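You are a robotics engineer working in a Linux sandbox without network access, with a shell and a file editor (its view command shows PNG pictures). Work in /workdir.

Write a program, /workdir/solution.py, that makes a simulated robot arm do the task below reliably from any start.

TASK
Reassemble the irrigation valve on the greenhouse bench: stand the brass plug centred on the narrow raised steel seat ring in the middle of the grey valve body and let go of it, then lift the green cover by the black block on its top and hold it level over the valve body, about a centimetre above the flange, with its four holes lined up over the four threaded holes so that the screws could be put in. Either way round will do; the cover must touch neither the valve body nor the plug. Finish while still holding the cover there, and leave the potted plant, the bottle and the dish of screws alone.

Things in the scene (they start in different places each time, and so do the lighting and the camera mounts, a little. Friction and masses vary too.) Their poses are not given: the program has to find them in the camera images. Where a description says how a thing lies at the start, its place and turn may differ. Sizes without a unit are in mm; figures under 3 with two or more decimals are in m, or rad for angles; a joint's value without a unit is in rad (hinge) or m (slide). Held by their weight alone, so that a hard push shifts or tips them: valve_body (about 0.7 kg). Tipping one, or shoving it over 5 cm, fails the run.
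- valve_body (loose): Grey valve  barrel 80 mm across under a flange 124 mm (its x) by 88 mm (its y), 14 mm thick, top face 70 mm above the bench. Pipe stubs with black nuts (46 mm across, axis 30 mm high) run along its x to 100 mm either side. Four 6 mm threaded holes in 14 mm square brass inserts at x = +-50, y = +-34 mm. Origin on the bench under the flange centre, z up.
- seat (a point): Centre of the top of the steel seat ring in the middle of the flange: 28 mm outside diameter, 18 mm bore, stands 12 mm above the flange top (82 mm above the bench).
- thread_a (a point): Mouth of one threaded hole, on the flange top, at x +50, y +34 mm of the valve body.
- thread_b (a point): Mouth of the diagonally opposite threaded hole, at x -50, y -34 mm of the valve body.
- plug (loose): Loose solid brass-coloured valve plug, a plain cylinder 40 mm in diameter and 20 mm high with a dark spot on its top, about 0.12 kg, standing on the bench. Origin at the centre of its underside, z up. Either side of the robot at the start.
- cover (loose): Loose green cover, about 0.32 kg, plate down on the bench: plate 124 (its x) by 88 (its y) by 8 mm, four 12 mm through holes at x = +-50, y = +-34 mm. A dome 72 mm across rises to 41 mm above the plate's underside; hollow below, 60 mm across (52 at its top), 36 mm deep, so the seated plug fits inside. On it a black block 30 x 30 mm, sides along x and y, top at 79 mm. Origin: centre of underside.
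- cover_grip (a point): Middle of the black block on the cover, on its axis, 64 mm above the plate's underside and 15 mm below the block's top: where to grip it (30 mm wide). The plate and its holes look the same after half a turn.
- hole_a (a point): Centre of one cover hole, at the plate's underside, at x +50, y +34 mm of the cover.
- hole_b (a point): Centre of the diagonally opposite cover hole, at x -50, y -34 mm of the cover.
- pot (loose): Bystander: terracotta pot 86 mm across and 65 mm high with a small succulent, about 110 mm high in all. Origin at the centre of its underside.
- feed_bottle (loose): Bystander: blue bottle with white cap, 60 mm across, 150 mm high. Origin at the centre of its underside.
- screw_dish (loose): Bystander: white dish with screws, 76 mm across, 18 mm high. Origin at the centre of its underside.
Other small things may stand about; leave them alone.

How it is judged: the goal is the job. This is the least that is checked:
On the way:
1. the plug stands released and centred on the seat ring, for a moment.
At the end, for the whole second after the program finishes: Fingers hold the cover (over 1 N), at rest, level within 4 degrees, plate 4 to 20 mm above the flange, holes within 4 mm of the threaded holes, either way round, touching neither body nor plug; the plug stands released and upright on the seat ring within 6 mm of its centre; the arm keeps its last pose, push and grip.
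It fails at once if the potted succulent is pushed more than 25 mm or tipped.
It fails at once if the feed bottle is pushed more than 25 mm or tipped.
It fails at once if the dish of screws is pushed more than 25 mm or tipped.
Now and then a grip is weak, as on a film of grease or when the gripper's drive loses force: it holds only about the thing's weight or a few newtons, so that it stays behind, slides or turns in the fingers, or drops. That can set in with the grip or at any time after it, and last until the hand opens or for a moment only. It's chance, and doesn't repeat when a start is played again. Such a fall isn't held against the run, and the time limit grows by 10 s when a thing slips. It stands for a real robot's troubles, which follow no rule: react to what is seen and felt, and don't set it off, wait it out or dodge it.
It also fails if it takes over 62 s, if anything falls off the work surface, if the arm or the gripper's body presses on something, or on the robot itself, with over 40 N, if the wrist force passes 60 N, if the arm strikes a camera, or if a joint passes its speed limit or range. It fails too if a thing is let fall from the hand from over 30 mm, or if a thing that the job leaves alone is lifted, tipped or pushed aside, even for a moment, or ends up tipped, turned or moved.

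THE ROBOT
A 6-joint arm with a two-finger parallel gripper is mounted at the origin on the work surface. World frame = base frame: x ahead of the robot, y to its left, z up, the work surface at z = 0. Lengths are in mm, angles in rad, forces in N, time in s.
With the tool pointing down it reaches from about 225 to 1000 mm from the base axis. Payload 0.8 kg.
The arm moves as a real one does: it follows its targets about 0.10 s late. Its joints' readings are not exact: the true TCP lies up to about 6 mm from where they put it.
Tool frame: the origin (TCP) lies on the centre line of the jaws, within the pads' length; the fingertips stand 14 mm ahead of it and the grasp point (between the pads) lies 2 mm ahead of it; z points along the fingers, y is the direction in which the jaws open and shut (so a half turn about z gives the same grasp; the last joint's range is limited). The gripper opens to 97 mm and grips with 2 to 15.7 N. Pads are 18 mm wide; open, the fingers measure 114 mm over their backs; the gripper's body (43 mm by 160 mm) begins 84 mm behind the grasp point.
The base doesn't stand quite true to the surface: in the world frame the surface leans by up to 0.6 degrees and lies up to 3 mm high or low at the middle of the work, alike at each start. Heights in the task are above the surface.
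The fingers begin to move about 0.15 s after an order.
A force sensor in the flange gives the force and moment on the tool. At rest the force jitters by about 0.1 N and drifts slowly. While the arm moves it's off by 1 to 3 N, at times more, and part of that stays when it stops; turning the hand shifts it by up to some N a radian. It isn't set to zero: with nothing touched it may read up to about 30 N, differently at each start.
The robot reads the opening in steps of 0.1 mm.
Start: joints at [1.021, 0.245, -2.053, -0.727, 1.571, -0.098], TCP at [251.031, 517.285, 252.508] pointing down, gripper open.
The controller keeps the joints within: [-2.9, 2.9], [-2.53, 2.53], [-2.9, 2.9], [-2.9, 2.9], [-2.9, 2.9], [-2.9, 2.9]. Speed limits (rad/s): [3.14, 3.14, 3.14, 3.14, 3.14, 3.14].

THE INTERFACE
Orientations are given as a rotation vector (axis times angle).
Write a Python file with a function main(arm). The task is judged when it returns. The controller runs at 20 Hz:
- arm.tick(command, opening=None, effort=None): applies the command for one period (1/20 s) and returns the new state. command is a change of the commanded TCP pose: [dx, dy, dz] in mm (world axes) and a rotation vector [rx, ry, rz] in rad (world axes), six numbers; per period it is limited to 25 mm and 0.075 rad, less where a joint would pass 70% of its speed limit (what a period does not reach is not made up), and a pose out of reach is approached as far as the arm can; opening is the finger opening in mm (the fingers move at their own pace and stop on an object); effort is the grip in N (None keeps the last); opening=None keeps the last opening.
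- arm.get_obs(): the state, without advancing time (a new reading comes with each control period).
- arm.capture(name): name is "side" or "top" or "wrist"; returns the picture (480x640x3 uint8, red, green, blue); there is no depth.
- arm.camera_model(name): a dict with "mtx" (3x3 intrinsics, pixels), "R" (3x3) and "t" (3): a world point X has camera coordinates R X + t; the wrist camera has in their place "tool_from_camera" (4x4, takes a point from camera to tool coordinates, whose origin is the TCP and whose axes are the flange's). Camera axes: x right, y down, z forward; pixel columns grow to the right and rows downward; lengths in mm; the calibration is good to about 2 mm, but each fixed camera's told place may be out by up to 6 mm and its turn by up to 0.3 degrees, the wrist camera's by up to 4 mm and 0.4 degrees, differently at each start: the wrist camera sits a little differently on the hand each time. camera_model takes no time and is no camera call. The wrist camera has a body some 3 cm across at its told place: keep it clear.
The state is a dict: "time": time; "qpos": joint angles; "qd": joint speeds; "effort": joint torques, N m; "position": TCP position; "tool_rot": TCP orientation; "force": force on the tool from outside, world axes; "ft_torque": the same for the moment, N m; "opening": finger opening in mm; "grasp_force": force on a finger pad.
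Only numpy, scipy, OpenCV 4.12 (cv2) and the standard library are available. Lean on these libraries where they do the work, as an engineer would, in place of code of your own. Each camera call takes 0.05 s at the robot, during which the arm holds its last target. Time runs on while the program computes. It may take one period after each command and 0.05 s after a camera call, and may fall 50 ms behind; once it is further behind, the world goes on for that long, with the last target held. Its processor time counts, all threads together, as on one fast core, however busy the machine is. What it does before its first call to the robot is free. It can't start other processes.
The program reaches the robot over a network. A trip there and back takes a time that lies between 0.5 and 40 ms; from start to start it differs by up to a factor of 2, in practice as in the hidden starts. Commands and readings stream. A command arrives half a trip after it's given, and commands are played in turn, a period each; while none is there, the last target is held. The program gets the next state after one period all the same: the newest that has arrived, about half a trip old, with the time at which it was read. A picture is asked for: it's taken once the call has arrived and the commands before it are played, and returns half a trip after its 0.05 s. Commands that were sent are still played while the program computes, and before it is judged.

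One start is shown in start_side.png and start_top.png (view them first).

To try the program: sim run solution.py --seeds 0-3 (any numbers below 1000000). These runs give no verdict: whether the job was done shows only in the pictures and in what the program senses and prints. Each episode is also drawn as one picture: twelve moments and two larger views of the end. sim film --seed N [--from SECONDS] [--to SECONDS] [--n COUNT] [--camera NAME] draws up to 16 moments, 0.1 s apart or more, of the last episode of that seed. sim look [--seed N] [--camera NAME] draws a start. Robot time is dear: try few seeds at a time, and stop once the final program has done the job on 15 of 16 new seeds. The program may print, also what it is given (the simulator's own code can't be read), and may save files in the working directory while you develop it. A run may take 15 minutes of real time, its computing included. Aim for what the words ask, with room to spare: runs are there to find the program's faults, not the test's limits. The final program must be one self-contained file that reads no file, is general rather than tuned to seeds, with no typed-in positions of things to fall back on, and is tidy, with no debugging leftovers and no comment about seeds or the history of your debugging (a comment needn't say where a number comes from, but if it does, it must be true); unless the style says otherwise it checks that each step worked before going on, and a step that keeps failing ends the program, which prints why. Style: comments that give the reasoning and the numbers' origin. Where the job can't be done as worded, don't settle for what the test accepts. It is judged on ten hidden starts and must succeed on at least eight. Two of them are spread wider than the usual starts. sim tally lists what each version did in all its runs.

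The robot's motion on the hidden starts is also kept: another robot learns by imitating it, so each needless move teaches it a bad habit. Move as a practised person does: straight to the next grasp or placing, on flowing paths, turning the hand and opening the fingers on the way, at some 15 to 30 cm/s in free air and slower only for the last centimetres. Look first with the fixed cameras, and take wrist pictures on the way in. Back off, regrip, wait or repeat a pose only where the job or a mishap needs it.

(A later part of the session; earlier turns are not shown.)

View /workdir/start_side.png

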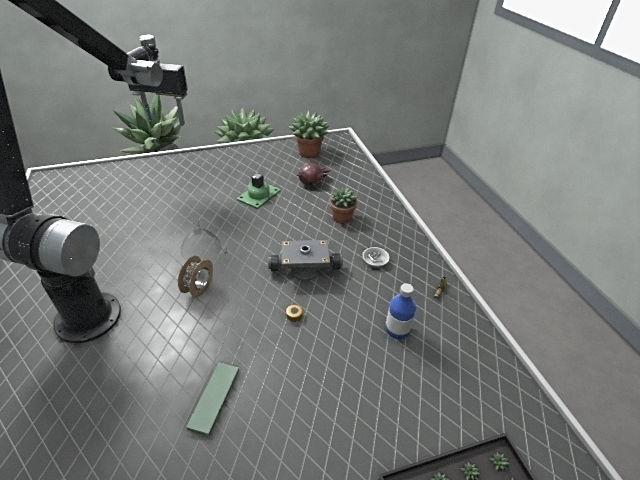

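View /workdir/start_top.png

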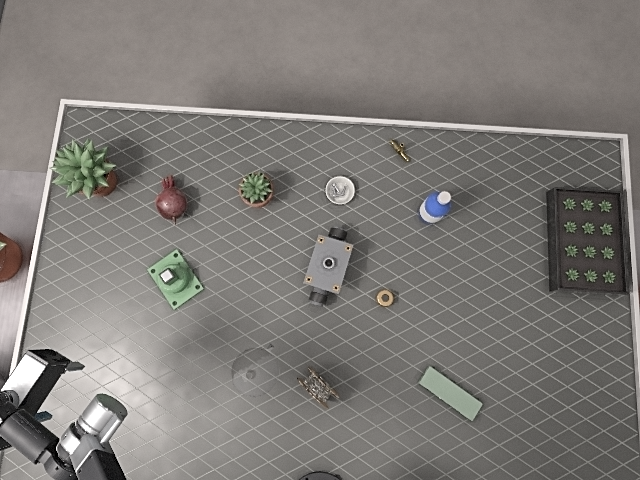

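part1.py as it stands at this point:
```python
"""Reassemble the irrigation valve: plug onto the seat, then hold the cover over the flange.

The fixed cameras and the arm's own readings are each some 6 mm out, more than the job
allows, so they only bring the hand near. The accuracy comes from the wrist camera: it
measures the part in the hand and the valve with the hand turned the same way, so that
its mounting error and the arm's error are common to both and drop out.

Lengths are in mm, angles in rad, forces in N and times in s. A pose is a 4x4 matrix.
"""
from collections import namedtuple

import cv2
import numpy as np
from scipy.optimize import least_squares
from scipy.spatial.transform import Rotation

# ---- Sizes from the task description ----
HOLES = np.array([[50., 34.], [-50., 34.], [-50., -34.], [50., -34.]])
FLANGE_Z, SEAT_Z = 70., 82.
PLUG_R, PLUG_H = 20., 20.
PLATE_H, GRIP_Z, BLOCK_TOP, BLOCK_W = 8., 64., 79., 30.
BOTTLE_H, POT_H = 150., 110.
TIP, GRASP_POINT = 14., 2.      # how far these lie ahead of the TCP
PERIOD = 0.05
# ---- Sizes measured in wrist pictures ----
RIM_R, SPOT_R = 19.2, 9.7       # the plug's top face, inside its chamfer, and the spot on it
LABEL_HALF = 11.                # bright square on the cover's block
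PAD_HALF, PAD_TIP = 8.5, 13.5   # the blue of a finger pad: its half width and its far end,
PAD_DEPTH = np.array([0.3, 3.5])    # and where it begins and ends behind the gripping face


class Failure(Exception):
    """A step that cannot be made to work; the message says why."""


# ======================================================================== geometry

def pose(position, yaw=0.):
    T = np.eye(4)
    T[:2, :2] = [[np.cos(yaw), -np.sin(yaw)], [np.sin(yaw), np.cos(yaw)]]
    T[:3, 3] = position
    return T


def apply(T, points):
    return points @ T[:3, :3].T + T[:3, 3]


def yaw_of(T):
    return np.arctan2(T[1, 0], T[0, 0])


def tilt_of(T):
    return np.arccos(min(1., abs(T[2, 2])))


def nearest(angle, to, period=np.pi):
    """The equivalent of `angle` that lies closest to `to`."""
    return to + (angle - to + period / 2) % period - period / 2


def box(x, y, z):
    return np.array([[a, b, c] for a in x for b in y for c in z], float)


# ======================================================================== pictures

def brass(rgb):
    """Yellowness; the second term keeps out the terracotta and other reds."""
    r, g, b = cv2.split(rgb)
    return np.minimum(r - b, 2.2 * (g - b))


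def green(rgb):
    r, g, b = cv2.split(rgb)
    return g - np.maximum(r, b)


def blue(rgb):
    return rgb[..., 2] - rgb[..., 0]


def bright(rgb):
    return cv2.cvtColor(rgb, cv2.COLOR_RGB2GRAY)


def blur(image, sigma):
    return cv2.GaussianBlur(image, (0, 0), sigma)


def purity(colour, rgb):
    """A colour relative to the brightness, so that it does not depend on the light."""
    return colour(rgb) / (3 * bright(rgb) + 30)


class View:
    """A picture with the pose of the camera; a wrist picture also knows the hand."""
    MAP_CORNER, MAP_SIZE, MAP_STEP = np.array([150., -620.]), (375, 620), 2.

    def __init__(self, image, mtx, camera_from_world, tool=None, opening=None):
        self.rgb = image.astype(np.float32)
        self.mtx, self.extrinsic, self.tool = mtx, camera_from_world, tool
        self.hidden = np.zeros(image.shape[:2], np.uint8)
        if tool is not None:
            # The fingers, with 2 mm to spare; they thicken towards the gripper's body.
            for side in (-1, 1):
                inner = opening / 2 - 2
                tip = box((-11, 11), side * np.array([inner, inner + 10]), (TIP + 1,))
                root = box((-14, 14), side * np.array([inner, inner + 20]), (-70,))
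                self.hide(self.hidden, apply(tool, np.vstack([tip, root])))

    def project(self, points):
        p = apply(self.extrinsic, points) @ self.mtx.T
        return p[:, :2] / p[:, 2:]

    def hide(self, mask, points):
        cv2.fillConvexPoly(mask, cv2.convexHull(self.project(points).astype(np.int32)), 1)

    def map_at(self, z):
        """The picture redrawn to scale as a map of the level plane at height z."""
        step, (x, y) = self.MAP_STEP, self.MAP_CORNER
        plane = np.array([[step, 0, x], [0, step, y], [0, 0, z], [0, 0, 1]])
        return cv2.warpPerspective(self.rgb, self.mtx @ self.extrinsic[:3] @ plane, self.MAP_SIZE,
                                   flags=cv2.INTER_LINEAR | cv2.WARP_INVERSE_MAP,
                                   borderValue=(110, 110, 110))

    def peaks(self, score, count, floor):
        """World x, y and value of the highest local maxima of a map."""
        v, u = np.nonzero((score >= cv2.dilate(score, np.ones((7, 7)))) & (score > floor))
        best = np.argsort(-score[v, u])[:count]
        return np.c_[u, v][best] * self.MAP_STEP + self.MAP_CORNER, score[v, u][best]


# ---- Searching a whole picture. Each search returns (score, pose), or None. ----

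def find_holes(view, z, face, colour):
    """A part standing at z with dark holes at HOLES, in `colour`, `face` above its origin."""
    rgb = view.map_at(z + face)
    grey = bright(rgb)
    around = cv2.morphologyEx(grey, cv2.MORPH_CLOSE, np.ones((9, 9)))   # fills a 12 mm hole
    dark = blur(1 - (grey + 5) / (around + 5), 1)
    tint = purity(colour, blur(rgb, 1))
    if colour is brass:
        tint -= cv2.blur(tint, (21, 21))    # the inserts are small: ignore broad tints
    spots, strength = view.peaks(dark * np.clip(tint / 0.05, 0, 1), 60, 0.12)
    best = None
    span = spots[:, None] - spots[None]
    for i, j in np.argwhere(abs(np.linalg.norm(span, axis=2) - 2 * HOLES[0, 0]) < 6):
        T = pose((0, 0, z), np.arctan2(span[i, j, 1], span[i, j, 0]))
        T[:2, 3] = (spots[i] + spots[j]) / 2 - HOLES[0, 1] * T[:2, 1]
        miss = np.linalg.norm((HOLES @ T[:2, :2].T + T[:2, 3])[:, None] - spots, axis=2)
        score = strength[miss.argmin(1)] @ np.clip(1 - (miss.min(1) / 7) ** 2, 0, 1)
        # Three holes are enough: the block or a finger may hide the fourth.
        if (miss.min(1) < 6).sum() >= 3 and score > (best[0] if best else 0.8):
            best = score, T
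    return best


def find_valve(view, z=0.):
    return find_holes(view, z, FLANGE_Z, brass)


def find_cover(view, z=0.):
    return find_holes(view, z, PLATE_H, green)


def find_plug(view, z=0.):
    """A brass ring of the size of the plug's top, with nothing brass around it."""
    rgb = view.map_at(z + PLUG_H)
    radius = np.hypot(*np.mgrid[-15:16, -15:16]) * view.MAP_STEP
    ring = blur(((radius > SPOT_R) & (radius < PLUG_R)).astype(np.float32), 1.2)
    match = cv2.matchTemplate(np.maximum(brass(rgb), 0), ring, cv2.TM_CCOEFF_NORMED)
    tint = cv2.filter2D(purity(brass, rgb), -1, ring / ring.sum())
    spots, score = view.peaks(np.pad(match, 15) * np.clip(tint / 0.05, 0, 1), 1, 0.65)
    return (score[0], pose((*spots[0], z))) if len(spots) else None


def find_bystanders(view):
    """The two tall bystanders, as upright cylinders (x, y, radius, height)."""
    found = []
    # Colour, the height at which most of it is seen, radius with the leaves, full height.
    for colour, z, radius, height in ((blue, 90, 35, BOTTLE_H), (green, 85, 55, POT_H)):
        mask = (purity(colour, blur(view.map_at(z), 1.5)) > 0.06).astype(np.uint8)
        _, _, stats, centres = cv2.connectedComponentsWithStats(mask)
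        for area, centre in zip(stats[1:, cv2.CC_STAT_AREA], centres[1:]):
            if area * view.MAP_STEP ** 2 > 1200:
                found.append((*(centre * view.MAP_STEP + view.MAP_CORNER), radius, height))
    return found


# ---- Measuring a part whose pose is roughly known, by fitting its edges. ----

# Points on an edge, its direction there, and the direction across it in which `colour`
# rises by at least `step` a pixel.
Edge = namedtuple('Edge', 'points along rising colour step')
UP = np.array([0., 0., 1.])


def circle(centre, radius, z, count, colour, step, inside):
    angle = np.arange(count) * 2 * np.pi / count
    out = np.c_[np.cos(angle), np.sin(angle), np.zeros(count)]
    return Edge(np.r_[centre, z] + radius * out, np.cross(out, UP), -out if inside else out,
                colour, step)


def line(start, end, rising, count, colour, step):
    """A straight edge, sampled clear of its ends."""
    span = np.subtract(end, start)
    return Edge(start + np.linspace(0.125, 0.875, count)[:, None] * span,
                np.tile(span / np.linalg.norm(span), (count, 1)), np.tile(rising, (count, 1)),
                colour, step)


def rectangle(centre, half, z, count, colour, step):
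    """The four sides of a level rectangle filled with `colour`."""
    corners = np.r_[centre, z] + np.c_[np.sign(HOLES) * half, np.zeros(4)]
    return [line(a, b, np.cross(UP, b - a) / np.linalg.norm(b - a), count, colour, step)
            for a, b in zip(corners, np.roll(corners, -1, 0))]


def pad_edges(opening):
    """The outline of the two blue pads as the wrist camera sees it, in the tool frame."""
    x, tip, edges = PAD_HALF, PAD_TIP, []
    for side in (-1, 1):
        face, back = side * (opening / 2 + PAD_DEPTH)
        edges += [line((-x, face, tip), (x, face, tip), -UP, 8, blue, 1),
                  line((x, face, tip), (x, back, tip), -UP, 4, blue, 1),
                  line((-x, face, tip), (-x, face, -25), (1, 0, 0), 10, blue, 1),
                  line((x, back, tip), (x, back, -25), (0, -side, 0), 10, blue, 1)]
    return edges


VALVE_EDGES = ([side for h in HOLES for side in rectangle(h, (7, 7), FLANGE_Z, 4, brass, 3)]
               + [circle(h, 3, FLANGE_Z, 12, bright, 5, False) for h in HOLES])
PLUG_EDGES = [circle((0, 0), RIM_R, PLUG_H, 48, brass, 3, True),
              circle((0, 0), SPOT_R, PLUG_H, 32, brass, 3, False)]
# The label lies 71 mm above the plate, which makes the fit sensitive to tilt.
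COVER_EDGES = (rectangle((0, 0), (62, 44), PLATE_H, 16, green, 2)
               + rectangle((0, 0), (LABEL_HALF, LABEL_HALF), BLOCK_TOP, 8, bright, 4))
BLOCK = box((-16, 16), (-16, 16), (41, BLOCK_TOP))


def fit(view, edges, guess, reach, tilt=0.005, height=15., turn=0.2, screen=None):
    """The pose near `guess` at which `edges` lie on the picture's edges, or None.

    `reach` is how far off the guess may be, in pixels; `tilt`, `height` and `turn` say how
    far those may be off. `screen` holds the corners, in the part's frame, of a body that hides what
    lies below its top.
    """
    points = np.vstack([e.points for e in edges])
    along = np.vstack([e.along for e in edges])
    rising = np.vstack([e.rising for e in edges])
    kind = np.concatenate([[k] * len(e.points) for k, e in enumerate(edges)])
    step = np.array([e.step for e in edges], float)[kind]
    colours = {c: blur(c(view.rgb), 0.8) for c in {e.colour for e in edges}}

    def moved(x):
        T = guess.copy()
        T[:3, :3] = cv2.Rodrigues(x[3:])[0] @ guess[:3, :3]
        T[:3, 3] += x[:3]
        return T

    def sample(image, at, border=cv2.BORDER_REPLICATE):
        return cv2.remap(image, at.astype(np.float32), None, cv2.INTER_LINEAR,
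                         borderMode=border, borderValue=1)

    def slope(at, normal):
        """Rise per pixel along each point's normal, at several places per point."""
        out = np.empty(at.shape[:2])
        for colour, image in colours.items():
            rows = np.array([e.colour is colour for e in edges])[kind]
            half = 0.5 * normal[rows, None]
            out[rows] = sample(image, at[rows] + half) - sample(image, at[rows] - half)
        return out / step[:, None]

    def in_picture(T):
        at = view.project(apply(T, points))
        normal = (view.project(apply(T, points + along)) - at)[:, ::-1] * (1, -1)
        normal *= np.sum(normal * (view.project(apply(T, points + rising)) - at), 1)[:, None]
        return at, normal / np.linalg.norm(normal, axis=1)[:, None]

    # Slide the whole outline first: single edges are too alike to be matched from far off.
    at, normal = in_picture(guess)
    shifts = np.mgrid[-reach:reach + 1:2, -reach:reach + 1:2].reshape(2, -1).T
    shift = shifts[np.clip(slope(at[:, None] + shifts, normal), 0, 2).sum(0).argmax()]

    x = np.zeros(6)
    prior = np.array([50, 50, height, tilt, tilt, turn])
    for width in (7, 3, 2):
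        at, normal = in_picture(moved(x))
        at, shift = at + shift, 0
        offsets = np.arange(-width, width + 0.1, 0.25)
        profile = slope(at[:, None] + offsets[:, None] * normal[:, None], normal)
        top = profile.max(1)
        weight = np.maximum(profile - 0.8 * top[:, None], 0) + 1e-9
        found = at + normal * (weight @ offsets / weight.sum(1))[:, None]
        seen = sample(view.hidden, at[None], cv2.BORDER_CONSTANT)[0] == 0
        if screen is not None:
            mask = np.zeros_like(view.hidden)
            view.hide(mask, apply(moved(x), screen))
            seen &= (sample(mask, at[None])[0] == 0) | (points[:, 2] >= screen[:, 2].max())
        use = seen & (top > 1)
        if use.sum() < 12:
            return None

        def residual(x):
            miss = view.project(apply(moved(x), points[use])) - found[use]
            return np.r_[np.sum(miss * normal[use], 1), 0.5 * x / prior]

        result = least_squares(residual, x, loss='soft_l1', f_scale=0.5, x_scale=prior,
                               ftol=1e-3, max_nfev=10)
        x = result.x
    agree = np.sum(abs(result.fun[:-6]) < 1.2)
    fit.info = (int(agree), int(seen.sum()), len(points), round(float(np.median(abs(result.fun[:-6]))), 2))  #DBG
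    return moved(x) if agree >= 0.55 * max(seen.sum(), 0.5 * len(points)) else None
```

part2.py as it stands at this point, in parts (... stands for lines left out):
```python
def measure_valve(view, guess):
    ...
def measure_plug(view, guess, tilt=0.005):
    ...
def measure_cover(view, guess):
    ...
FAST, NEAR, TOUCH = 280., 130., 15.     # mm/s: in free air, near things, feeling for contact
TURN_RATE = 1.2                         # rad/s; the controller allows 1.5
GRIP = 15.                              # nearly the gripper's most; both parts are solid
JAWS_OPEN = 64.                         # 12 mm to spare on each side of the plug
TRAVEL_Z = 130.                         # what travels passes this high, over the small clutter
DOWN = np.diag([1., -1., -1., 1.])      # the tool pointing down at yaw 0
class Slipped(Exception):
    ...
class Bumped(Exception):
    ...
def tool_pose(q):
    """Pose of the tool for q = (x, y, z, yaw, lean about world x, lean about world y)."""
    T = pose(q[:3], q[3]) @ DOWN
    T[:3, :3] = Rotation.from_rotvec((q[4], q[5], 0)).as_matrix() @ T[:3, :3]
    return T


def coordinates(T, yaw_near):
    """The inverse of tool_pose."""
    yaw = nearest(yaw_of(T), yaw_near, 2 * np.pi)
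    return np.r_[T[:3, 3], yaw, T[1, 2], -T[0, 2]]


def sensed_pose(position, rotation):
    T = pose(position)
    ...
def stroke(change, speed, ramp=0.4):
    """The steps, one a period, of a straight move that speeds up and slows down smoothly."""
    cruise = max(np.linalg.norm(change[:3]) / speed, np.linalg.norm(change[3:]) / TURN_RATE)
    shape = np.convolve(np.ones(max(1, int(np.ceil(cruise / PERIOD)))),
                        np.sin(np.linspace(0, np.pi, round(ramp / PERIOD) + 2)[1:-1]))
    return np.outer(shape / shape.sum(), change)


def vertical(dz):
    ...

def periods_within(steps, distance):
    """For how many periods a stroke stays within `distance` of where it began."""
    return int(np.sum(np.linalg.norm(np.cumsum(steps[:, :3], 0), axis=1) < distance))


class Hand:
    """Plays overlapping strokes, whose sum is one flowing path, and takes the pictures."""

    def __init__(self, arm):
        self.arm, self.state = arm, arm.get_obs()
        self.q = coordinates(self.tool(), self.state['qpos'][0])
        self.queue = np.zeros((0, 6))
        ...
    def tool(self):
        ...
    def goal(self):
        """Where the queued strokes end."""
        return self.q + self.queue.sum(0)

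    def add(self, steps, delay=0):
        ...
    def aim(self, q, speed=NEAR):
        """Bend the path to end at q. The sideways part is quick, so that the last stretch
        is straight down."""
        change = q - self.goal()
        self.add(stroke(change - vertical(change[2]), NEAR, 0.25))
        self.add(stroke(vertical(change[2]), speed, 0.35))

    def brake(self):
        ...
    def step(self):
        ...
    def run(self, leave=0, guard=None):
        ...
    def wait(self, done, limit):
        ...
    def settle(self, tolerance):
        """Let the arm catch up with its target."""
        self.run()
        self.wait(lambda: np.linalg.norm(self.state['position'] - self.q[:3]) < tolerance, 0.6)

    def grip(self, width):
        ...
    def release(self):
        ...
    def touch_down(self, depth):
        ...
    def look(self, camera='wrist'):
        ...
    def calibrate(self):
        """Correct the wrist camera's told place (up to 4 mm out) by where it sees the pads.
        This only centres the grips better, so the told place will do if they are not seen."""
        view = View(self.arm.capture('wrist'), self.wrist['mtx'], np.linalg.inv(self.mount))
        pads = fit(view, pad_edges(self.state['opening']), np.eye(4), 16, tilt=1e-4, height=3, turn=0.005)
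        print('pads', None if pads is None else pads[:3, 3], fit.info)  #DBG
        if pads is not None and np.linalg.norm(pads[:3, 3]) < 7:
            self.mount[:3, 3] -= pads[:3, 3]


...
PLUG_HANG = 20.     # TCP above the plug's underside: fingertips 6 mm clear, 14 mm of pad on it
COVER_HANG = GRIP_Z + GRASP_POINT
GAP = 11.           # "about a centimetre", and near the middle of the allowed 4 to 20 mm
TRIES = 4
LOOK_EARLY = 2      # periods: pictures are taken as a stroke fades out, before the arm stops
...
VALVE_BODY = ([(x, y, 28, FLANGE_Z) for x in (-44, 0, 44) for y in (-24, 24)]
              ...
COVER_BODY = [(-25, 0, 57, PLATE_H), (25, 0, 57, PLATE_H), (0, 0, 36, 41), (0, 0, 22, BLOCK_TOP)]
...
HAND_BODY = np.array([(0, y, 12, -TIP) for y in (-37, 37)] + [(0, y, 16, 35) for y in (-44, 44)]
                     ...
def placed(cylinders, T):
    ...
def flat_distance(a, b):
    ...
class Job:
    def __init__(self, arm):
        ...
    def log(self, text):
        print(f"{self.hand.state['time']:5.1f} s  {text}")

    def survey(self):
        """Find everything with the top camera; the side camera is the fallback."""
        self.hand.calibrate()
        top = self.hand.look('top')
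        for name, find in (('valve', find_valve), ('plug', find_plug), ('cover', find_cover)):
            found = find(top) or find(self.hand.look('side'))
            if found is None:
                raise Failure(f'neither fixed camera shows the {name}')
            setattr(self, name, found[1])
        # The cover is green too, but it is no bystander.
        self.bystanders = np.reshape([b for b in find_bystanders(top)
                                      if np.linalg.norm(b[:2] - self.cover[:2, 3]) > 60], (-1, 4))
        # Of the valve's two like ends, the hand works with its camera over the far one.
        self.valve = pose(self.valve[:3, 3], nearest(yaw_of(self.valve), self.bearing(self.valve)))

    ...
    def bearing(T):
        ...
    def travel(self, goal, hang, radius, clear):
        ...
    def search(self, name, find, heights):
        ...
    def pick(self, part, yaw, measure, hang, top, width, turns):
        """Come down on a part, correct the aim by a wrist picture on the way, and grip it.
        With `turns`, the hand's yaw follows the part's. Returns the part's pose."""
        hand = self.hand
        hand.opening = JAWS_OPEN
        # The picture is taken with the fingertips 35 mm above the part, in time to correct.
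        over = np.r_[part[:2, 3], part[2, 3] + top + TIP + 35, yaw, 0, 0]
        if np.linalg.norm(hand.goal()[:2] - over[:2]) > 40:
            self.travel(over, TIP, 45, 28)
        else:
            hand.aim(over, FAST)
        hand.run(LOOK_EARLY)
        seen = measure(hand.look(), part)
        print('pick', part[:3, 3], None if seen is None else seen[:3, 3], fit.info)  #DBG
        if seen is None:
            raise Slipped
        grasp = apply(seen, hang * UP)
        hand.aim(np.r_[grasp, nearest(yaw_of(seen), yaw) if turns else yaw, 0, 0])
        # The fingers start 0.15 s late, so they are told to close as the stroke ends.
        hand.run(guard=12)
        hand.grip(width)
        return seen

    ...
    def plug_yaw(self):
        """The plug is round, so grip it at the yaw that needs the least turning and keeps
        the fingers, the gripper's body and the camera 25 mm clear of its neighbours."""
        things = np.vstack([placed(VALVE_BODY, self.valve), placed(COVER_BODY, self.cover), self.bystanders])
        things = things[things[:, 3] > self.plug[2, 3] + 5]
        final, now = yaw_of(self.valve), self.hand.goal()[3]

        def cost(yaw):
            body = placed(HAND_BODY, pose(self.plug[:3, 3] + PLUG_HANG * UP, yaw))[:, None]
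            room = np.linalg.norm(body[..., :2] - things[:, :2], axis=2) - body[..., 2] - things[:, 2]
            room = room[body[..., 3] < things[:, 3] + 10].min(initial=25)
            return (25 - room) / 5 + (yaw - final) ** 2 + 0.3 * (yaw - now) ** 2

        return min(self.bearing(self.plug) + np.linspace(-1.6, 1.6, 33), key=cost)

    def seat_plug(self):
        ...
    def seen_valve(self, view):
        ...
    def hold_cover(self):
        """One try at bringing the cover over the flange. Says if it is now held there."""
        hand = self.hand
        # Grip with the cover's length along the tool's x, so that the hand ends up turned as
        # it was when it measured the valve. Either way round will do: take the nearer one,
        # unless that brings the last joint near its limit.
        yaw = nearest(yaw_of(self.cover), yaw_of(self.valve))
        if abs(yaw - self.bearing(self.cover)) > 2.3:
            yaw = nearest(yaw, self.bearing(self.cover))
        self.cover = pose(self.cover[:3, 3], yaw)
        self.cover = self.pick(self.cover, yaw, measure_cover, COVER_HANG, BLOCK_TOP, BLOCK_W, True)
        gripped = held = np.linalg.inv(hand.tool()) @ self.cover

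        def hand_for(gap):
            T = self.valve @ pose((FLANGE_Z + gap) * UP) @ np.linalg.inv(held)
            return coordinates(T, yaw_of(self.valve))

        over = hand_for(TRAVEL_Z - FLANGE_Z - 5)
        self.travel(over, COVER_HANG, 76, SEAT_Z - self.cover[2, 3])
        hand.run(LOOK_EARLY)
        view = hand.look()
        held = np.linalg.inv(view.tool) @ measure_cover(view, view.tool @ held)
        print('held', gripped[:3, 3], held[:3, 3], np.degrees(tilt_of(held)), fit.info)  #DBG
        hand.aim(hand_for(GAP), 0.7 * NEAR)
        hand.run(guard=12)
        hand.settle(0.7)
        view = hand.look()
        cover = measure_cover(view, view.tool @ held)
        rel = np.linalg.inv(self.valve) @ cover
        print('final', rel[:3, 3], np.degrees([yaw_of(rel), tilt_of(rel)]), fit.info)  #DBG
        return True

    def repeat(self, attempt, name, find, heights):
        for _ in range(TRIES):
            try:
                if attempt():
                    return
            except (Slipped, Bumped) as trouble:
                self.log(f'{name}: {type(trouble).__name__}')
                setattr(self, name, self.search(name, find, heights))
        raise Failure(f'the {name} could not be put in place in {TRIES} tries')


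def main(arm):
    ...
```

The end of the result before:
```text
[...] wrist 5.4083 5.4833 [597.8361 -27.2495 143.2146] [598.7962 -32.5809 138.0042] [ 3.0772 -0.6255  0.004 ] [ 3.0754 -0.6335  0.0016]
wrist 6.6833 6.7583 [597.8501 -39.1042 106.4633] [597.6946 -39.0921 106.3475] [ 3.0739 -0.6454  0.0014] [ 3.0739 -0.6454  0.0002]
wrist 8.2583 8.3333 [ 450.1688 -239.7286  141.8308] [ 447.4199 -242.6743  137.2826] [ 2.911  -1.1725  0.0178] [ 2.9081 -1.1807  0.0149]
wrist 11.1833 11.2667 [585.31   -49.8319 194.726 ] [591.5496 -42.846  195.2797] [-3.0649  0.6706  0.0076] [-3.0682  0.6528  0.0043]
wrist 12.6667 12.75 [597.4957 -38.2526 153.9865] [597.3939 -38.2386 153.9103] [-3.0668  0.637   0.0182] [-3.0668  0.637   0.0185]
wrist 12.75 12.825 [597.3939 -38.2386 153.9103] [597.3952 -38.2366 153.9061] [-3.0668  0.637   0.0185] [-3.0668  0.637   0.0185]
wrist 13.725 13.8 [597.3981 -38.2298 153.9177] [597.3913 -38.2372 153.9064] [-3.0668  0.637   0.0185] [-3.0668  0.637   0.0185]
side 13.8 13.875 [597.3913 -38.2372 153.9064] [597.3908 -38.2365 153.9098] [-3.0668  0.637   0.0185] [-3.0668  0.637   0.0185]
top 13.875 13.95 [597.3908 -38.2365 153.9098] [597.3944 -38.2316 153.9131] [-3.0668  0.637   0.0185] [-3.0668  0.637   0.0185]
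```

```bash
cd /workdir; python3 - <<'E'
s=open('part1.py').read()
def rep(a,b):
    global s
    assert s.count(a)==1,a
    s=s.replace(a,b)
rep('''    return moved(x) if agree >= 0.55 * max(seen.sum(), 0.5 * len(points)) else None''',
'''    share = agree / max(seen.sum(), 0.45 * len(points))
    return Sighting(share, moved(x)) if share > 0.55 else None''')
rep('''    """The pose near `guess` at which `edges` lie on the picture's edges, or None.
''','''    """The pose near `guess` at which `edges` lie on the picture's edges, scored by the
    share of the visible points that do; None if too few do.
''')
rep("# ---- Searching a whole picture. Each search returns (score, pose), or None. ----","""Sighting = namedtuple('Sighting', 'score pose')


def best_of(sightings):
    return max(filter(None, sightings), key=lambda s: s.score, default=None)


# ---- Searching a whole picture. Each search returns a Sighting, or None. ----""")
rep("score > (best[0] if best else 0.8):\n            best = score, T","score > (best.score if best else 0.8):\n            best = Sighting(score, T)")
rep("return (score[0], pose((*spots[0], z)))","return Sighting(score[0], pose((*spots[0], z)))")
open('part1.py','w').write(s)
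E
cat > part2.py <<'E'


def measure_valve(view, guess):
    # With an insert hidden the tilt is poorly fixed, and the valve stands level anyway.
    seen = fit(view, VALVE_EDGES, pose(guess[:3, 3], yaw_of(guess)), 28, tilt=0.001)
    return seen and seen.pose


def measure_plug(view, guess):
    seen = fit(view, PLUG_EDGES, guess, 32, turn=0.01)
    return seen and seen.pose


def measure_cover(view, guess):
    """A cover that has slid, swung or fallen askew is out of one fit's reach: if the first
    fit is poor, also start from guesses that lie lower and are tipped about the block."""
    seen = fit(view, COVER_EDGES, guess, 28, tilt=0.1, screen=BLOCK)
    for drop, tip in ((12, (0, 0)), (6, (0, 0.2)), (6, (0, -0.2)), (24, (0, 0)), (-12, (0, 0)),
                      (0, (0.25, 0)), (0, (-0.25, 0)), (10, (0, 0.4)), (10, (0, -0.4))):
        if seen and seen.score > 0.85:
            break
        other = guess @ rigid((GRIP_Z - drop) * UP, Rotation.from_rotvec((*tip, 0))) @ pose(-GRIP_Z * UP)
        seen = best_of([seen, fit(view, COVER_EDGES, other, 28, tilt=0.1, screen=BLOCK)])
    return seen and seen.pose


# ======================================================================== the arm

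FAST, NEAR, TOUCH = 280., 130., 15.     # mm/s: in free air, near things, feeling for contact
TURN_RATE = 1.2                         # rad/s; the controller allows 1.5
GRIP = 15.                              # nearly the gripper's most; both parts are solid
JAWS_OPEN = 64.                         # 12 mm to spare on each side of the plug
DOWN = np.diag([1., -1., -1., 1.])      # the tool pointing down at yaw 0


class Mishap(Exception):
    """A step went wrong in a way that calls for a fresh look and another try."""


def tool_pose(q):
    """Pose of the tool for q = (x, y, z, yaw, lean about world x, lean about world y)."""
    return rigid(q[:3], Rotation.from_rotvec((q[4], q[5], 0))) @ pose((0, 0, 0), q[3]) @ DOWN


def coordinates(T, yaw_near):
    """The inverse of tool_pose."""
    lean = Rotation.align_vectors(T[:3, 2], -UP)[0]
    yaw = yaw_of(rigid((0, 0, 0), lean.inv()) @ T)
    return np.r_[T[:3, 3], nearest(yaw, yaw_near, 2 * np.pi), lean.as_rotvec()[:2]]


def stroke(change, speed, ramp=0.4):
    """The steps, one a period, of a straight move that speeds up and slows down smoothly."""
    cruise = max(np.linalg.norm(change[:3]) / speed, np.linalg.norm(change[3:]) / TURN_RATE)
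    shape = np.convolve(np.ones(max(1, int(np.ceil(cruise / PERIOD)))),
                        np.sin(np.linspace(0, np.pi, round(ramp / PERIOD) + 2)[1:-1]))
    return np.outer(shape / shape.sum(), change)


def vertical(dz):
    return np.array([0, 0, dz, 0, 0, 0.])


def periods_within(steps, distance):
    """For how many periods a stroke stays within `distance` of where it began."""
    return int(np.sum(np.linalg.norm(np.cumsum(steps[:, :3], 0), axis=1) < distance))


class Hand:
    """Plays overlapping strokes, whose sum is one flowing path, and takes the pictures."""

    def __init__(self, arm):
        self.arm, self.state = arm, arm.get_obs()
        self.q = coordinates(self.tool(), self.state['qpos'][0])
        self.queue = np.zeros((0, 6))
        self.opening = self.state['opening']
        self.holding = None             # width of the part in the fingers
        self.weak = False               # the grip's force has fallen since it closed
        self.speed = 0.
        self.steering, self.trim, self.plumb = False, np.zeros(3), 0
        self.wrist = arm.camera_model('wrist')
        self.mount = np.array(self.wrist['tool_from_camera'])

    def tool(self):
        return rigid(self.state['position'], Rotation.from_rotvec(self.state['tool_rot']))

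    def goal(self):
        """Where the queued strokes end."""
        return self.q + self.queue.sum(0)

    def add(self, steps, delay=0):
        delay = max(delay, 0)
        end = delay + len(steps)
        self.queue = np.pad(self.queue, ((0, max(0, end - len(self.queue))), (0, 0)))
        self.queue[delay:end] += steps

    def aim(self, q, speed=NEAR):
        """Bend the path to end at q. The sideways part is quick, so that the last stretch
        is straight down."""
        change = q - self.goal()
        self.add(stroke(change - vertical(change[2]), NEAR, 0.25))
        self.add(stroke(vertical(change[2]), speed, 0.35))
        self.steering = True

    def step(self):
        """One control period."""
        before, was = tool_pose(self.q), self.state['position']
        self.q, self.queue = self.q + self.queue[:1].sum(0), self.queue[1:]
        after = tool_pose(self.q)
        move = after[:3, 3] - before[:3, 3]
        turn = Rotation.from_matrix(after[:3, :3] @ before[:3, :3].T).as_rotvec()
        # In a slow descent the arm strays some 3 mm sideways. Steer against that once the
        # target has been plumb for the arm's lag of 3 periods; a gain of 0.2 a period is
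        # well damped with that lag. Otherwise let the trim fade.
        self.plumb = self.plumb + 1 if np.linalg.norm(move[:2]) < 0.05 else 0
        if not self.steering:
            nudge = -0.1 * self.trim
        elif self.plumb > 2:
            nudge = np.clip(self.trim + 0.2 * (self.q[:3] - was) * (1, 1, 0), -5, 5) - self.trim
        else:
            nudge = np.zeros(3)
        self.trim += nudge
        self.state = self.arm.tick(np.r_[move + nudge, turn], self.opening, GRIP)
        self.speed = np.linalg.norm(self.state['position'] - was) / PERIOD
        if self.holding:
            self.weak |= self.state['grasp_force'] < 0.5 * GRIP
            if self.state['opening'] < self.holding - 8:
                self.holding = None
                self.queue = self.queue[:3] * np.array([[0.7], [0.4], [0.15]])[:len(self.queue)]
                raise Mishap('it slipped out of the fingers')

    def run(self, leave=0, guarded=False):
        """Play the queue up to its last `leave` periods. If guarded, stop on meeting
        something: 12 N is well above the sensor's error in motion."""
        free = self.state['force']
        while len(self.queue) > leave:
            self.step()
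            if guarded and np.linalg.norm(self.state['force'] - free) > 12:
                self.steering = False
                self.queue = stroke(np.r_[self.state['position'] + 3 * UP - self.q[:3], 0, 0, 0], FAST, 0.05)
                raise Mishap('the way down was blocked')

    def wait(self, done, limit):
        for _ in range(round(limit / PERIOD)):
            if done():
                break
            self.step()

    def settle(self, tolerance):
        """Let the arm catch up with its target."""
        self.run()
        self.wait(lambda: self.speed < 5 * tolerance
                  and np.linalg.norm(self.state['position'] - self.q[:3]) < tolerance, 0.5)

    def grip(self, width):
        self.opening = 0.
        self.wait(lambda: self.state['opening'] < width + 10, 0.6)
        self.steering = False
        self.wait(lambda: self.state['grasp_force'] > 0.6 * GRIP, 0.5)
        if abs(self.state['opening'] - width) > 4:
            raise Mishap('the fingers did not close on it squarely')
        self.holding, self.weak = width, False

    def release(self):
        self.holding, self.opening = None, JAWS_OPEN
        self.wait(lambda: self.state['opening'] > JAWS_OPEN - 12, 1.2)

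    def touch_down(self, depth):
        """Run on from the queued descent slowly, by `depth` at most, until the held part
        is borne. Says if it was."""
        creep = stroke(vertical(-depth), TOUCH, 0.1)
        self.add(creep, len(self.queue) - 3)
        free, borne = [self.state['force'][2]], False
        while len(self.queue) and not borne:
            self.step()
            # The sensor is off by less than 3 N in the slow part, by more while braking.
            borne = self.state['force'][2] > np.median(free) + (3 if len(self.queue) < len(creep) - 3 else 6)
            free.append(self.state['force'][2])
        self.steering = False
        # The target has run ahead of the arm: take that back, to end the push.
        self.queue = stroke(vertical(self.state['position'][2] - self.q[2]), NEAR, 0.1)
        return borne

    def look(self, camera='wrist'):
        before = self.arm.get_obs()
        image = self.arm.capture(camera)
        self.state = after = self.arm.get_obs()
        if camera != 'wrist':
            model = self.arm.camera_model(camera)
            return View(image, model['mtx'], rigid(model['t'], Rotation.from_matrix(model['R'])))
        # The picture is from 0.05 s before the call's end, between the two readings.
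        share = np.clip(1 - 0.05 / max(after['time'] - before['time'], 1e-3), 0, 1)
        turns = Rotation.from_rotvec([before['tool_rot'], after['tool_rot']])
        tool = rigid((1 - share) * before['position'] + share * after['position'],
                     turns.mean([1 - share, share]))
        return View(image, self.wrist['mtx'], np.linalg.inv(tool @ self.mount), tool, after['opening'])

    def calibrate(self):
        """Correct the wrist camera's told place (up to 4 mm out) by where it sees the pads.
        This only centres the grips better, so the told place will do if they are not seen."""
        view = View(self.arm.capture('wrist'), self.wrist['mtx'], np.linalg.inv(self.mount))
        pads = fit(view, pad_edges(self.state['opening']), np.eye(4), 16, tilt=1e-4, height=3, turn=0.005)
        if pads and np.linalg.norm(pads.pose[:3, 3]) < 7:
            self.mount[:3, 3] -= pads.pose[:3, 3]
        print('pads', pads and pads.pose[:3, 3], fit.info)  #DBG


# ======================================================================== the job

PLUG_HANG = 20.     # TCP above the plug's underside: fingertips 6 mm clear, 14 mm of pad on it
COVER_HANG = GRIP_Z + GRASP_POINT
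GAP = 11.           # "about a centimetre", and near the middle of the allowed 4 to 20 mm
# Heights of the lowest point in transit. Parts go no higher than they must, in case they drop.
EMPTY_Z = 135.                      # over the small clutter, which is not mapped
PLUG_Z = SEAT_Z + 30                # the inserts show around the plug from here
COVER_Z = SEAT_Z + PLUG_H + 25      # over the seated plug, even if the block slides in the pads
LOOK_EARLY = 2      # periods: pictures are taken as a stroke fades out, before the arm stops
TRIES = 4

# Upright cylinders (x, y, radius, height) that enclose each part.
VALVE_BODY = ([(x, y, 28, FLANGE_Z) for x in (-44, 0, 44) for y in (-24, 24)]
              + [(-80, 0, 30, 53), (80, 0, 30, 53), (0, 0, 14, SEAT_Z)])
COVER_BODY = [(-25, 0, 57, PLATE_H), (25, 0, 57, PLATE_H), (0, 0, 36, 41), (0, 0, 22, BLOCK_TOP)]
# The open hand at yaw 0, with the height of each piece's lower end above the TCP:
# fingertips, upper fingers, body and camera.
HAND_BODY = ([(0, y, 12, -TIP) for y in (-37, 37)] + [(0, y, 16, 35) for y in (-44, 44)]
             + [(0, y, 30, 70) for y in (-60, -30, 0, 30, 60)] + [(67, -18, 25, 115)])


def placed(cylinders, T):
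    out = np.array(cylinders, float)
    out[:, [0, 1, 3]] = apply(T, out[:, [0, 1, 3]])
    return out


def flat_distance(a, b):
    return np.linalg.norm((a[:3, 3] - b[:3, 3])[:2])


def bearing(T):
    return np.arctan2(T[1, 3], T[0, 3])


def between(a, b):
    """Pose b as seen from pose a."""
    return np.linalg.inv(a) @ b


class Job:
    def __init__(self, arm):
        self.hand = Hand(arm)
        self.hand.calibrate()
        top = self.hand.look('top')
        self.valve = self.survey(top, 'valve', find_valve)
        self.plug = self.survey(top, 'plug', find_plug)
        self.cover = self.cover_home = self.survey(top, 'cover', find_cover)
        # The cover is green like the plant, but it is no bystander.
        self.bystanders = np.reshape([b for b in find_bystanders(top)
                                      if np.linalg.norm(b[:2] - self.cover[:2, 3]) > 60], (-1, 4))
        # Of the valve's two like ends, the hand works with its camera over the far one.
        self.valve = pose(self.valve[:3, 3], nearest(yaw_of(self.valve), bearing(self.valve)))
        self.top_error = None       # what the top camera is out by, once that is known
        self.seated = False

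    def survey(self, top, name, find):
        found = find(top) or find(self.hand.look('side'))
        if not found:
            raise Failure(f'neither fixed camera shows the {name}')
        return found.pose

    def log(self, text):
        print(f"{self.hand.state['time']:5.1f} s  {text}")

    def seat(self):
        return self.valve @ pose(SEAT_Z * UP)

    # ---- moving about ----

    def travel(self, goal, level, radius, clear):
        """Queue an arc to `goal`: up, across and down, overlapped. The TCP crosses at `level`
        or above, and is above `clear` before it goes sideways; what it carries reaches
        `radius` around it."""
        hand = self.hand
        hand.steering = False
        start = hand.goal()
        across = goal - start - vertical(goal[2] - start[2])
        way = start[:2] + np.linspace(0, 1, 50)[:, None] * across[:2]
        hang = COVER_HANG if hand.holding == BLOCK_W else PLUG_HANG
        tall = [height + hang + 20 for x, y, r, height in self.bystanders
                if np.linalg.norm(way - (x, y), axis=1).min() < r + radius + 5]
        level = max([level, goal[2]] + tall)
        sweep, begin = stroke(across, FAST), len(hand.queue)
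        if level > start[2]:
            rise = stroke(vertical(level - start[2]), FAST)
            hand.add(rise, begin)
            begin += max(0, periods_within(rise, clear - start[2]) - periods_within(sweep, 6))
        else:
            glide = stroke(vertical(level - start[2]), 0.7 * FAST)
            hand.add(glide, begin + max(0, len(sweep) - len(glide)) // 2)
        hand.add(sweep, begin)
        if level > goal[2]:
            # Start down for the last 60 mm across, and end no sooner than the sweep does.
            fall = stroke(vertical(goal[2] - level), 0.7 * FAST)
            hand.add(fall, begin + len(sweep) - min(periods_within(sweep[::-1], 60), len(fall) - 1))

    def go_empty(self, goal):
        """Take the open hand to `goal`, first lifting the fingers clear of a part between them."""
        self.hand.opening = JAWS_OPEN
        start = self.hand.goal()
        near = np.linalg.norm((goal - start)[:2]) < 25
        self.travel(goal, goal[2] if near else EMPTY_Z + TIP, 45, min(start[2] + 30, 200))

    def pick(self, part, yaw, measure, hang, top, width):
        """Come down on a part, correct the aim by a wrist picture on the way, and grip it.
        Returns the part's pose."""
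        hand = self.hand
        # The picture is taken with the fingertips 35 mm above the part, in time to correct,
        # unless they already stand around it.
        over = np.r_[apply(part, (top + TIP + 35) * UP), yaw, 0, 0]
        away = hand.goal() - over
        if np.linalg.norm(away[:2]) > 10 or abs(away[3]) > 0.3 or away[2] > 0:
            self.go_empty(over)
        hand.run(LOOK_EARLY)
        seen = measure(hand.look(), part)
        print('pick', part[:3, 3], None if seen is None else seen[:3, 3], fit.info)  #DBG
        if seen is None:
            raise Mishap('the wrist camera does not show it where it was expected')
        if width == BLOCK_W:
            if tilt_of(seen) > 0.7:
                raise Failure('the cover lies too far over to be gripped from above')
            # The pads must meet the block's faces, but 3 degrees of tilt are no matter.
            axis = seen if tilt_of(seen) > 0.05 else pose((0, 0, 0), yaw_of(seen))
            grasp = coordinates(axis @ DOWN, yaw)
        else:
            grasp = np.r_[0, 0, 0, yaw, 0, 0]
        grasp[:3] = apply(seen, hang * UP)
        hand.aim(grasp)
        # The fingers start 0.15 s late and then need as long again, so no pause is due.
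        hand.run(1, guarded=True)
        hand.grip(width)
        return seen

    def put_down(self, place, held, lean):
        """Lower the held part (its pose in the tool is `held`) onto `place`, and let go."""
        hand = self.hand
        q = coordinates(place @ np.linalg.inv(held), hand.q[3]) if lean else np.r_[hand.goal()[:4], 0, 0]
        # Stop 3 mm short, about twice the pictures' error in height, and feel for the rest.
        q[:3] += place[:3, 3] + 3 * UP - apply(tool_pose(q), held[:3, 3])
        hand.aim(q, 0.7 * NEAR)
        borne = hand.touch_down(14)
        print('touch', borne, hand.state['position'] - q[:3], hand.trim)  #DBG
        if not borne:
            self.log('no contact was felt; the part may have slid up in a weak grip')
        hand.release()

    def search(self, name, find, heights):
        """Find a part that is not where it was thought to be; it may lie on the bench or on
        the valve. Look from above the spot first, then draw back out of the top camera's way."""
        hand = self.hand
        hand.run()
        here = hand.goal()
        above = np.r_[here[:2], max(here[2], 110 if name == 'plug' else 160), here[3], 0, 0]
        aside = np.r_[here[:2] * 290 / np.linalg.norm(here[:2]), 280, here[3], 0, 0]
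        for spot, cameras in ((above, ('wrist', 'top')), (aside, ('top', 'wrist', 'side'))):
            self.go_empty(spot)
            hand.settle(5)
            for camera in cameras:
                view = hand.look(camera)
                found = best_of(f for f in (find(view, z) for z in heights)
                                if f and (f.pose[2, 3] == 0 or flat_distance(f.pose, self.valve) < 100))
                print('search', camera, found and (found.score, found.pose[:3, 3]))  #DBG
                if found:
                    return found.pose
        raise Failure(f'the {name} is nowhere to be seen the right way up')

    # ---- the plug ----

    def plug_yaw(self):
        """The plug is round, so grip it at the yaw that needs the least turning and keeps
        the fingers, the gripper's body and the camera 25 mm clear of its neighbours."""
        things = np.vstack([placed(VALVE_BODY, self.valve), placed(COVER_BODY, self.cover), self.bystanders])
        things = things[things[:, 3] > self.plug[2, 3] + 5]
        final, now = yaw_of(self.valve), self.hand.goal()[3]

        def cost(yaw):
            body = placed(HAND_BODY, pose(self.plug[:3, 3] + PLUG_HANG * UP, yaw))[:, None]
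            room = np.linalg.norm(body[..., :2] - things[:, :2], axis=2) - body[..., 2] - things[:, 2]
            room = room[body[..., 3] < things[:, 3] + 10].min(initial=25)
            return (25 - room) / 5 + (yaw - final) ** 2 + 0.3 * (yaw - now) ** 2

        return min(bearing(self.plug) + np.linspace(-1.6, 1.6, 33), key=cost)

    def see_valve(self, view):
        valve = measure_valve(view, self.valve)
        if valve is None:
            # A falling part may have moved it.
            found = find_valve(view)
            if found:
                valve = measure_valve(view, pose(found.pose[:3, 3], nearest(yaw_of(found.pose), yaw_of(self.valve))))
        print('valve', self.valve[:3, 3], None if valve is None else valve[:3, 3], fit.info)  #DBG
        if valve is not None:
            self.valve = valve
        return valve is not None

    def check_seat(self):
        """With the empty hand over the valve: measure it, and see if the plug is seated."""
        view = self.hand.look()
        if not self.see_valve(view):
            self.go_empty(self.over_seat(PLUG_Z + 40))
            self.hand.settle(2)
            view = self.hand.look()
            if not self.see_valve(view):
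                raise Failure('the wrist camera does not show the valve')
        self.seated = False
        plug = measure_plug(view, self.seat())
        if plug is None:
            raise Mishap('it is not on the seat')
        self.plug = plug
        off = between(self.seat(), plug)[:3, 3]
        self.log(f'the plug stands {np.hypot(*off[:2]):.1f} mm from the centre of the seat')
        print(off, fit.info)  #DBG
        # Half the 6 mm allowed; a plug that has left the 12 mm ring shows by its height.
        self.seated = np.hypot(*off[:2]) < 3 and abs(off[2]) < 6

    def over_seat(self, z):
        return np.r_[self.valve[:2, 3], self.valve[2, 3] + z + PLUG_HANG, yaw_of(self.valve), 0, 0]

    def seat_plug(self):
        hand = self.hand
        seen = self.pick(self.plug, self.plug_yaw(), measure_plug, PLUG_HANG, PLUG_H, 2 * PLUG_R)
        if self.top_error is None:
            # The top camera is out by much the same for the other parts.
            self.top_error = pose(seen[:3, 3] - self.plug[:3, 3])
            self.valve = self.top_error @ self.valve
            self.cover = self.cover_home = self.top_error @ self.cover
        self.plug = seen
        over = self.over_seat(PLUG_Z)
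        self.travel(over, over[2], 35, max(SEAT_Z, seen[2, 3] + 10) + PLUG_HANG)
        held = between(hand.tool(), seen)
        hand.run(LOOK_EARLY)
        view = hand.look()
        if not self.see_valve(view):
            self.log('the valve is not clear in the picture; the check after placing will tell')
        plug = measure_plug(view, view.tool @ held)
        print('held plug', held[:3, 3], None if plug is None else between(view.tool, plug)[:3, 3], fit.info)  #DBG
        if plug is not None:
            held = between(view.tool, plug)
        self.put_down(self.seat(), held, lean=False)
        self.check_seat()

    # ---- the cover ----

    def pick_cover(self):
        """Grip with the cover's length along the tool's x, so that the hand ends up turned as
        it was when it measured the valve. Returns the cover's pose in the tool."""
        # Either way round will do: take the nearer, unless it nears the last joint's limit.
        yaw = nearest(yaw_of(self.cover), yaw_of(self.valve))
        if abs(yaw - bearing(self.cover)) > 2.3:
            yaw = nearest(yaw, bearing(self.cover))
        if np.cos(yaw - yaw_of(self.cover)) < 0:
            self.cover = self.cover @ pose((0, 0, 0), np.pi)
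        self.cover = self.pick(self.cover, yaw, measure_cover, COVER_HANG, BLOCK_TOP, BLOCK_W)
        return between(self.hand.tool(), self.cover)

    def see_held_cover(self, held):
        """The cover's pose in the tool, and whether it has slipped from `held`."""
        view = self.hand.look()
        cover = measure_cover(view, view.tool @ held)
        if cover is None:
            self.hand.wait(lambda: False, 0.3)      # if it is falling, the fingers will tell
            raise Failure('the cover is in the fingers, but the wrist camera cannot place it')
        now = between(view.tool, cover)
        print('held', held[:3, 3], now[:3, 3], np.degrees(tilt_of(between(held, now))), fit.info)  #DBG
        # A sound grip shifts the cover by up to 2 mm and 2 degrees as it closes and lifts.
        return now, now[2, 3] - held[2, 3] > 4 or tilt_of(between(held, now)) > 0.07

    def hold_cover(self):
        """Bring the cover to its place over the flange. Says if it is held there soundly."""
        hand = self.hand
        held = self.pick_cover()

        def hand_for(z):
            return coordinates(self.valve @ pose(z * UP) @ np.linalg.inv(held), yaw_of(self.valve))

        slipped = False
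        if flat_distance(self.cover, self.valve) > 10:
            over = hand_for(COVER_Z)
            self.travel(over, over[2], 76, SEAT_Z + COVER_HANG)
            hand.run(LOOK_EARLY)
            held, slipped = self.see_held_cover(held)
        for _ in range(TRIES):
            if slipped or hand.weak:
                # Such a grip may give way altogether. The flange is the nearest safe place,
                # and the dome clears the plug, so stand the cover there to grip it afresh.
                self.log('the grip on the cover is weak; setting it down to regrip')
                self.cover = self.valve @ pose(FLANGE_Z * UP)
                self.put_down(self.cover, held, lean=True)
                return False
            hand.aim(hand_for(FLANGE_Z + GAP), 0.8 * NEAR)
            hand.run(guarded=True)
            hand.settle(1.2)
            held, slipped = self.see_held_cover(held)
            error = between(self.valve @ pose((FLANGE_Z + GAP) * UP), hand.tool() @ held)
            holes = np.c_[HOLES, np.zeros(4)]
            miss = apply(error, holes) - holes
            aside, high = np.linalg.norm(miss[:, :2], axis=1).max(), abs(miss[:, 2]).max()
            # Within half of what is allowed (4 mm sideways, 7 mm in height).
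            if aside < 2 and high < 3.5 and not (slipped or hand.weak):
                self.log(f'the cover is held {GAP + error[2, 3]:.1f} mm above the flange, '
                         f'its holes within {aside:.1f} mm')
                return True
        raise Failure('the cover does not come to rest over the threaded holes')

    def recover_cover(self):
        """Find a lost cover. If it fell on or by the valve, it may have moved that or the plug."""
        hand = self.hand
        near = flat_distance(hand.tool(), self.valve) < 130
        self.cover = self.search('cover', find_cover, (0, 35, FLANGE_Z, SEAT_Z + PLUG_H))
        if self.cover[2, 3] > 20 and flat_distance(self.cover, self.valve) < 100:
            # It hides the plug: take it back to where it stood.
            held = self.pick_cover()
            home = pose(self.cover_home[:3, 3], nearest(yaw_of(self.cover_home), hand.q[3]))
            over = coordinates(pose(30 * UP) @ home @ np.linalg.inv(held), hand.q[3])
            level = max(COVER_Z, self.cover[2, 3] + 25) + COVER_HANG
            self.travel(over, level, 76, level - 15)
            hand.run(LOOK_EARLY)
            self.put_down(home, self.see_held_cover(held)[0], lean=True)
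            self.cover, near = home, True
        return near

    # ---- the whole ----

    def run(self):
        tries = {'plug': 0, 'cover': 0}
        lost, disturbed = None, False
        while True:
            name = lost or ('cover' if self.seated and not disturbed else 'plug')
            try:
                if lost == 'plug':
                    self.plug, lost = self.search('plug', find_plug, (0, FLANGE_Z, SEAT_Z)), None
                elif lost == 'cover':
                    disturbed, lost = self.recover_cover() or disturbed, None
                elif disturbed:
                    disturbed = False
                    self.go_empty(self.over_seat(PLUG_Z + 15))
                    self.hand.settle(1.5)
                    self.check_seat()
                else:
                    tries[name] += 1
                    if tries[name] > TRIES:
                        raise Failure(f'the {name} could not be put in place in {TRIES} tries')
                    if name == 'plug':
                        self.seat_plug()
                    elif self.hold_cover():
                        return
            except Mishap as mishap:
                self.log(f'{name}: {mishap}')
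                tries[name] += lost is not None
                if tries[name] > TRIES:
                    raise Failure(f'the {name} could not be recovered') from mishap
                if self.hand.holding:
                    self.hand.release()
                lost = name


def main(arm):
    try:
        Job(arm).run()
    except Failure as failure:
        print('Stopped:', failure)
E
python3 - <<'E'
s=open('part1.py').read()
s=s.replace('''def apply(T, points):''','''def rigid(position, rotation):
    T = pose(position)
    T[:3, :3] = rotation.as_matrix()
    return T


def apply(T, points):''')
open('part1.py','w').write(s)
E
cat part1.py part2.py wrap.py > dev.py; sim run dev.py --seeds 3-6
```

```text
seed 3: ran (13.89 s, 0.07 s of it while the program computed)
  peaks (forces smoothed over 0.04 s; joint_speed as a share of its limit): {'wrist_N': 10.9, 'joint_speed': 0.2}
  printed:
    pads [ 0.31 -0.13 -1.8 ] (64, 64, 64, 0.19)
    pick [544. 180.   0.] [549.84 186.34   2.4 ] (77, 80, 80, 0.37)
    valve [539.13  48.23   2.4 ] [537.85  45.89   2.97] (71, 87, 112, 0.29)
    held plug [-1.34  1.28 20.4 ] [-1.31  0.4  19.78] (54, 61, 80, 0.26)
    touch True [-0.14 -0.35 -1.77] [-0.31 -0.62  0.  ]
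    valve [537.85  45.89   2.97] [538.09  46.11   2.5 ] (95, 98, 112, 0.32)
      6.1 s  the plug stands 0.9 mm from the centre of the seat
    [ 0.64 -0.61  1.37] (77, 80, 80, 0.39)
    pick [ 579.64 -198.35    2.4 ] [ 578.95 -201.26    5.67] (92, 92, 96, 0.14)
    held [ 0.66 -0.14 66.27] [ 0.76  0.43 67.2 ] 0.32582605303999257 (65, 65, 96, 0.11)
    held [ 0.76  0.43 67.2 ] [ 0.62  0.47 67.1 ] 0.15265565807816286 (65, 65, 96, 0.09)
     11.4 s  the cover is held 11.4 mm above the flange, its holes within 0.7 mm
    d/r2144750.pkl
seed 4: ran (14.08 s, 0.05 s of it while the program computed)
  peaks (forces smoothed over 0.04 s; joint_speed as a share of its limit): {'wrist_N': 13.7, 'joint_speed': 0.22}
  printed:
    pads [ 0.64 -0.24  3.  ] (64, 64, 64, 0.17)
    pick [512. 194.   0.] [522.63 195.94   3.82] (80, 80, 80, 0.2)
    valve [512.75  49.87   3.82] [512.05  49.17   3.89] (64, 89, 112, 0.28)
    held plug [-1.34  0.35 20.33] [-1.14  0.58 21.49] (61, 62, 80, 0.47)
    touch True [ 0.08 -0.28 -3.02] [-0.1  -0.48  0.  ]
    valve [512.05  49.17   3.89] [512.02  48.05   2.51] (95, 95, 112, 0.31)
      6.1 s  the plug stands 1.4 mm from the centre of the seat
    [1.04 0.94 1.81] (80, 80, 80, 0.36)
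    pick [ 528.79 -212.34    3.82] [ 529.68 -216.12    5.24] (94, 94, 96, 0.13)
    held [ 3.26 -2.1  66.23] [ 4.1  -0.18 66.9 ] 0.22827803013184986 (71, 71, 96, 0.12)
    held [ 4.1  -0.18 66.9 ] [ 4.17 -0.15 66.87] 0.021869233376583877 (71, 71, 96, 0.16)
     11.5 s  the cover is held 11.7 mm above the flange, its holes within 0.5 mm
    d/r2144760.pkl
seed 5: ran (16.39 s, 0.07 s of it while the program computed)
  peaks (forces smoothed over 0.04 s; joint_speed as a share of its limit): {'wrist_N': 10.8, 'joint_speed': 0.31}
  printed:
    pads [2.98 0.7  1.86] (64, 64, 64, 0.13)
    pick [ 362. -260.    0.] [ 369.69 -265.82    4.99] (77, 80, 80, 0.29)
    valve [523.24 104.01   4.99] [522.58 109.27   3.22] (64, 78, 112, 0.34)
    held plug [-1.58 -1.57 20.87] [-1.78  0.47 22.07] (53, 63, 80, 0.5)
    touch True [-1.5   0.19 -2.97] [-2.16 -0.56  0.  ]
    valve [522.58 109.27   3.22] [523.02 110.04   2.43] (99, 101, 112, 0.21)
      8.3 s  the plug stands 0.9 mm from the centre of the seat
    [-0.45 -0.73  0.71] (78, 80, 80, 0.48)
    pick [432.58 316.37   4.99] [429.26 325.76   1.01] (96, 96, 96, 0.13)
    held [ 4.18 -0.21 66.4 ] [ 4.12  0.64 66.88] 0.06027571223229083 (71, 71, 96, 0.1)
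    held [ 4.12  0.64 66.88] [ 4.21  0.65 66.65] 0.06606574586657317 (73, 73, 96, 0.11)
     13.9 s  the cover is held 11.2 mm above the flange, its holes within 0.8 mm
    d/r2144782.pkl
seed 6: ran (17.43 s, 0.07 s of it while the program computed)
  peaks (forces smoothed over 0.04 s; joint_speed as a share of its limit): {'wrist_N': 14.38, 'joint_speed': 0.42}
  printed:
    pads [-0.38  0.95 -2.93] (64, 64, 64, 0.23)
    pick [ 460. -312.    0.] [ 466.68 -312.66    4.59] (79, 80, 80, 0.27)
    valve [527.55 -12.41   4.59] [528.53  -9.17   4.87] (61, 72, 112, 0.26)
    held plug [-2.3  -0.07 20.32] [-2.15  0.55 20.14] (61, 63, 80, 0.36)
    touch True [-1.25  0.45 -4.39] [-1.57 -0.28  0.  ]
    valve [528.53  -9.17   4.87] [528.69  -9.22   2.99] (94, 98, 112, 0.26)
      8.3 s  the plug stands 0.3 mm from the centre of the seat
    [-0.02  0.3   0.67] (79, 80, 80, 0.32)
    pick [487.02 360.95   4.59] [489.91 368.48   1.79] (96, 96, 96, 0.07)
    held [-0.36 -3.65 66.3 ] [-0.34 -0.48 67.89] 0.6568161723717423 (63, 65, 96, 0.17)
    held [-0.34 -0.48 67.89] [-0.36 -0.47 67.83] 0.04763112469599164 (63, 65, 96, 0.18)
     14.9 s  the cover is held 11.2 mm above the flange, its holes within 1.1 mm
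    d/r2144795.pkl
seed 3 drawn, picture: /workdir/pics/film_19_3.png
seed 4 drawn, picture: /workdir/pics/film_19_4.png
seed 5 drawn, picture: /workdir/pics/film_19_5.png
seed 6 drawn, picture: /workdir/pics/film_19_6.png
4 run
```

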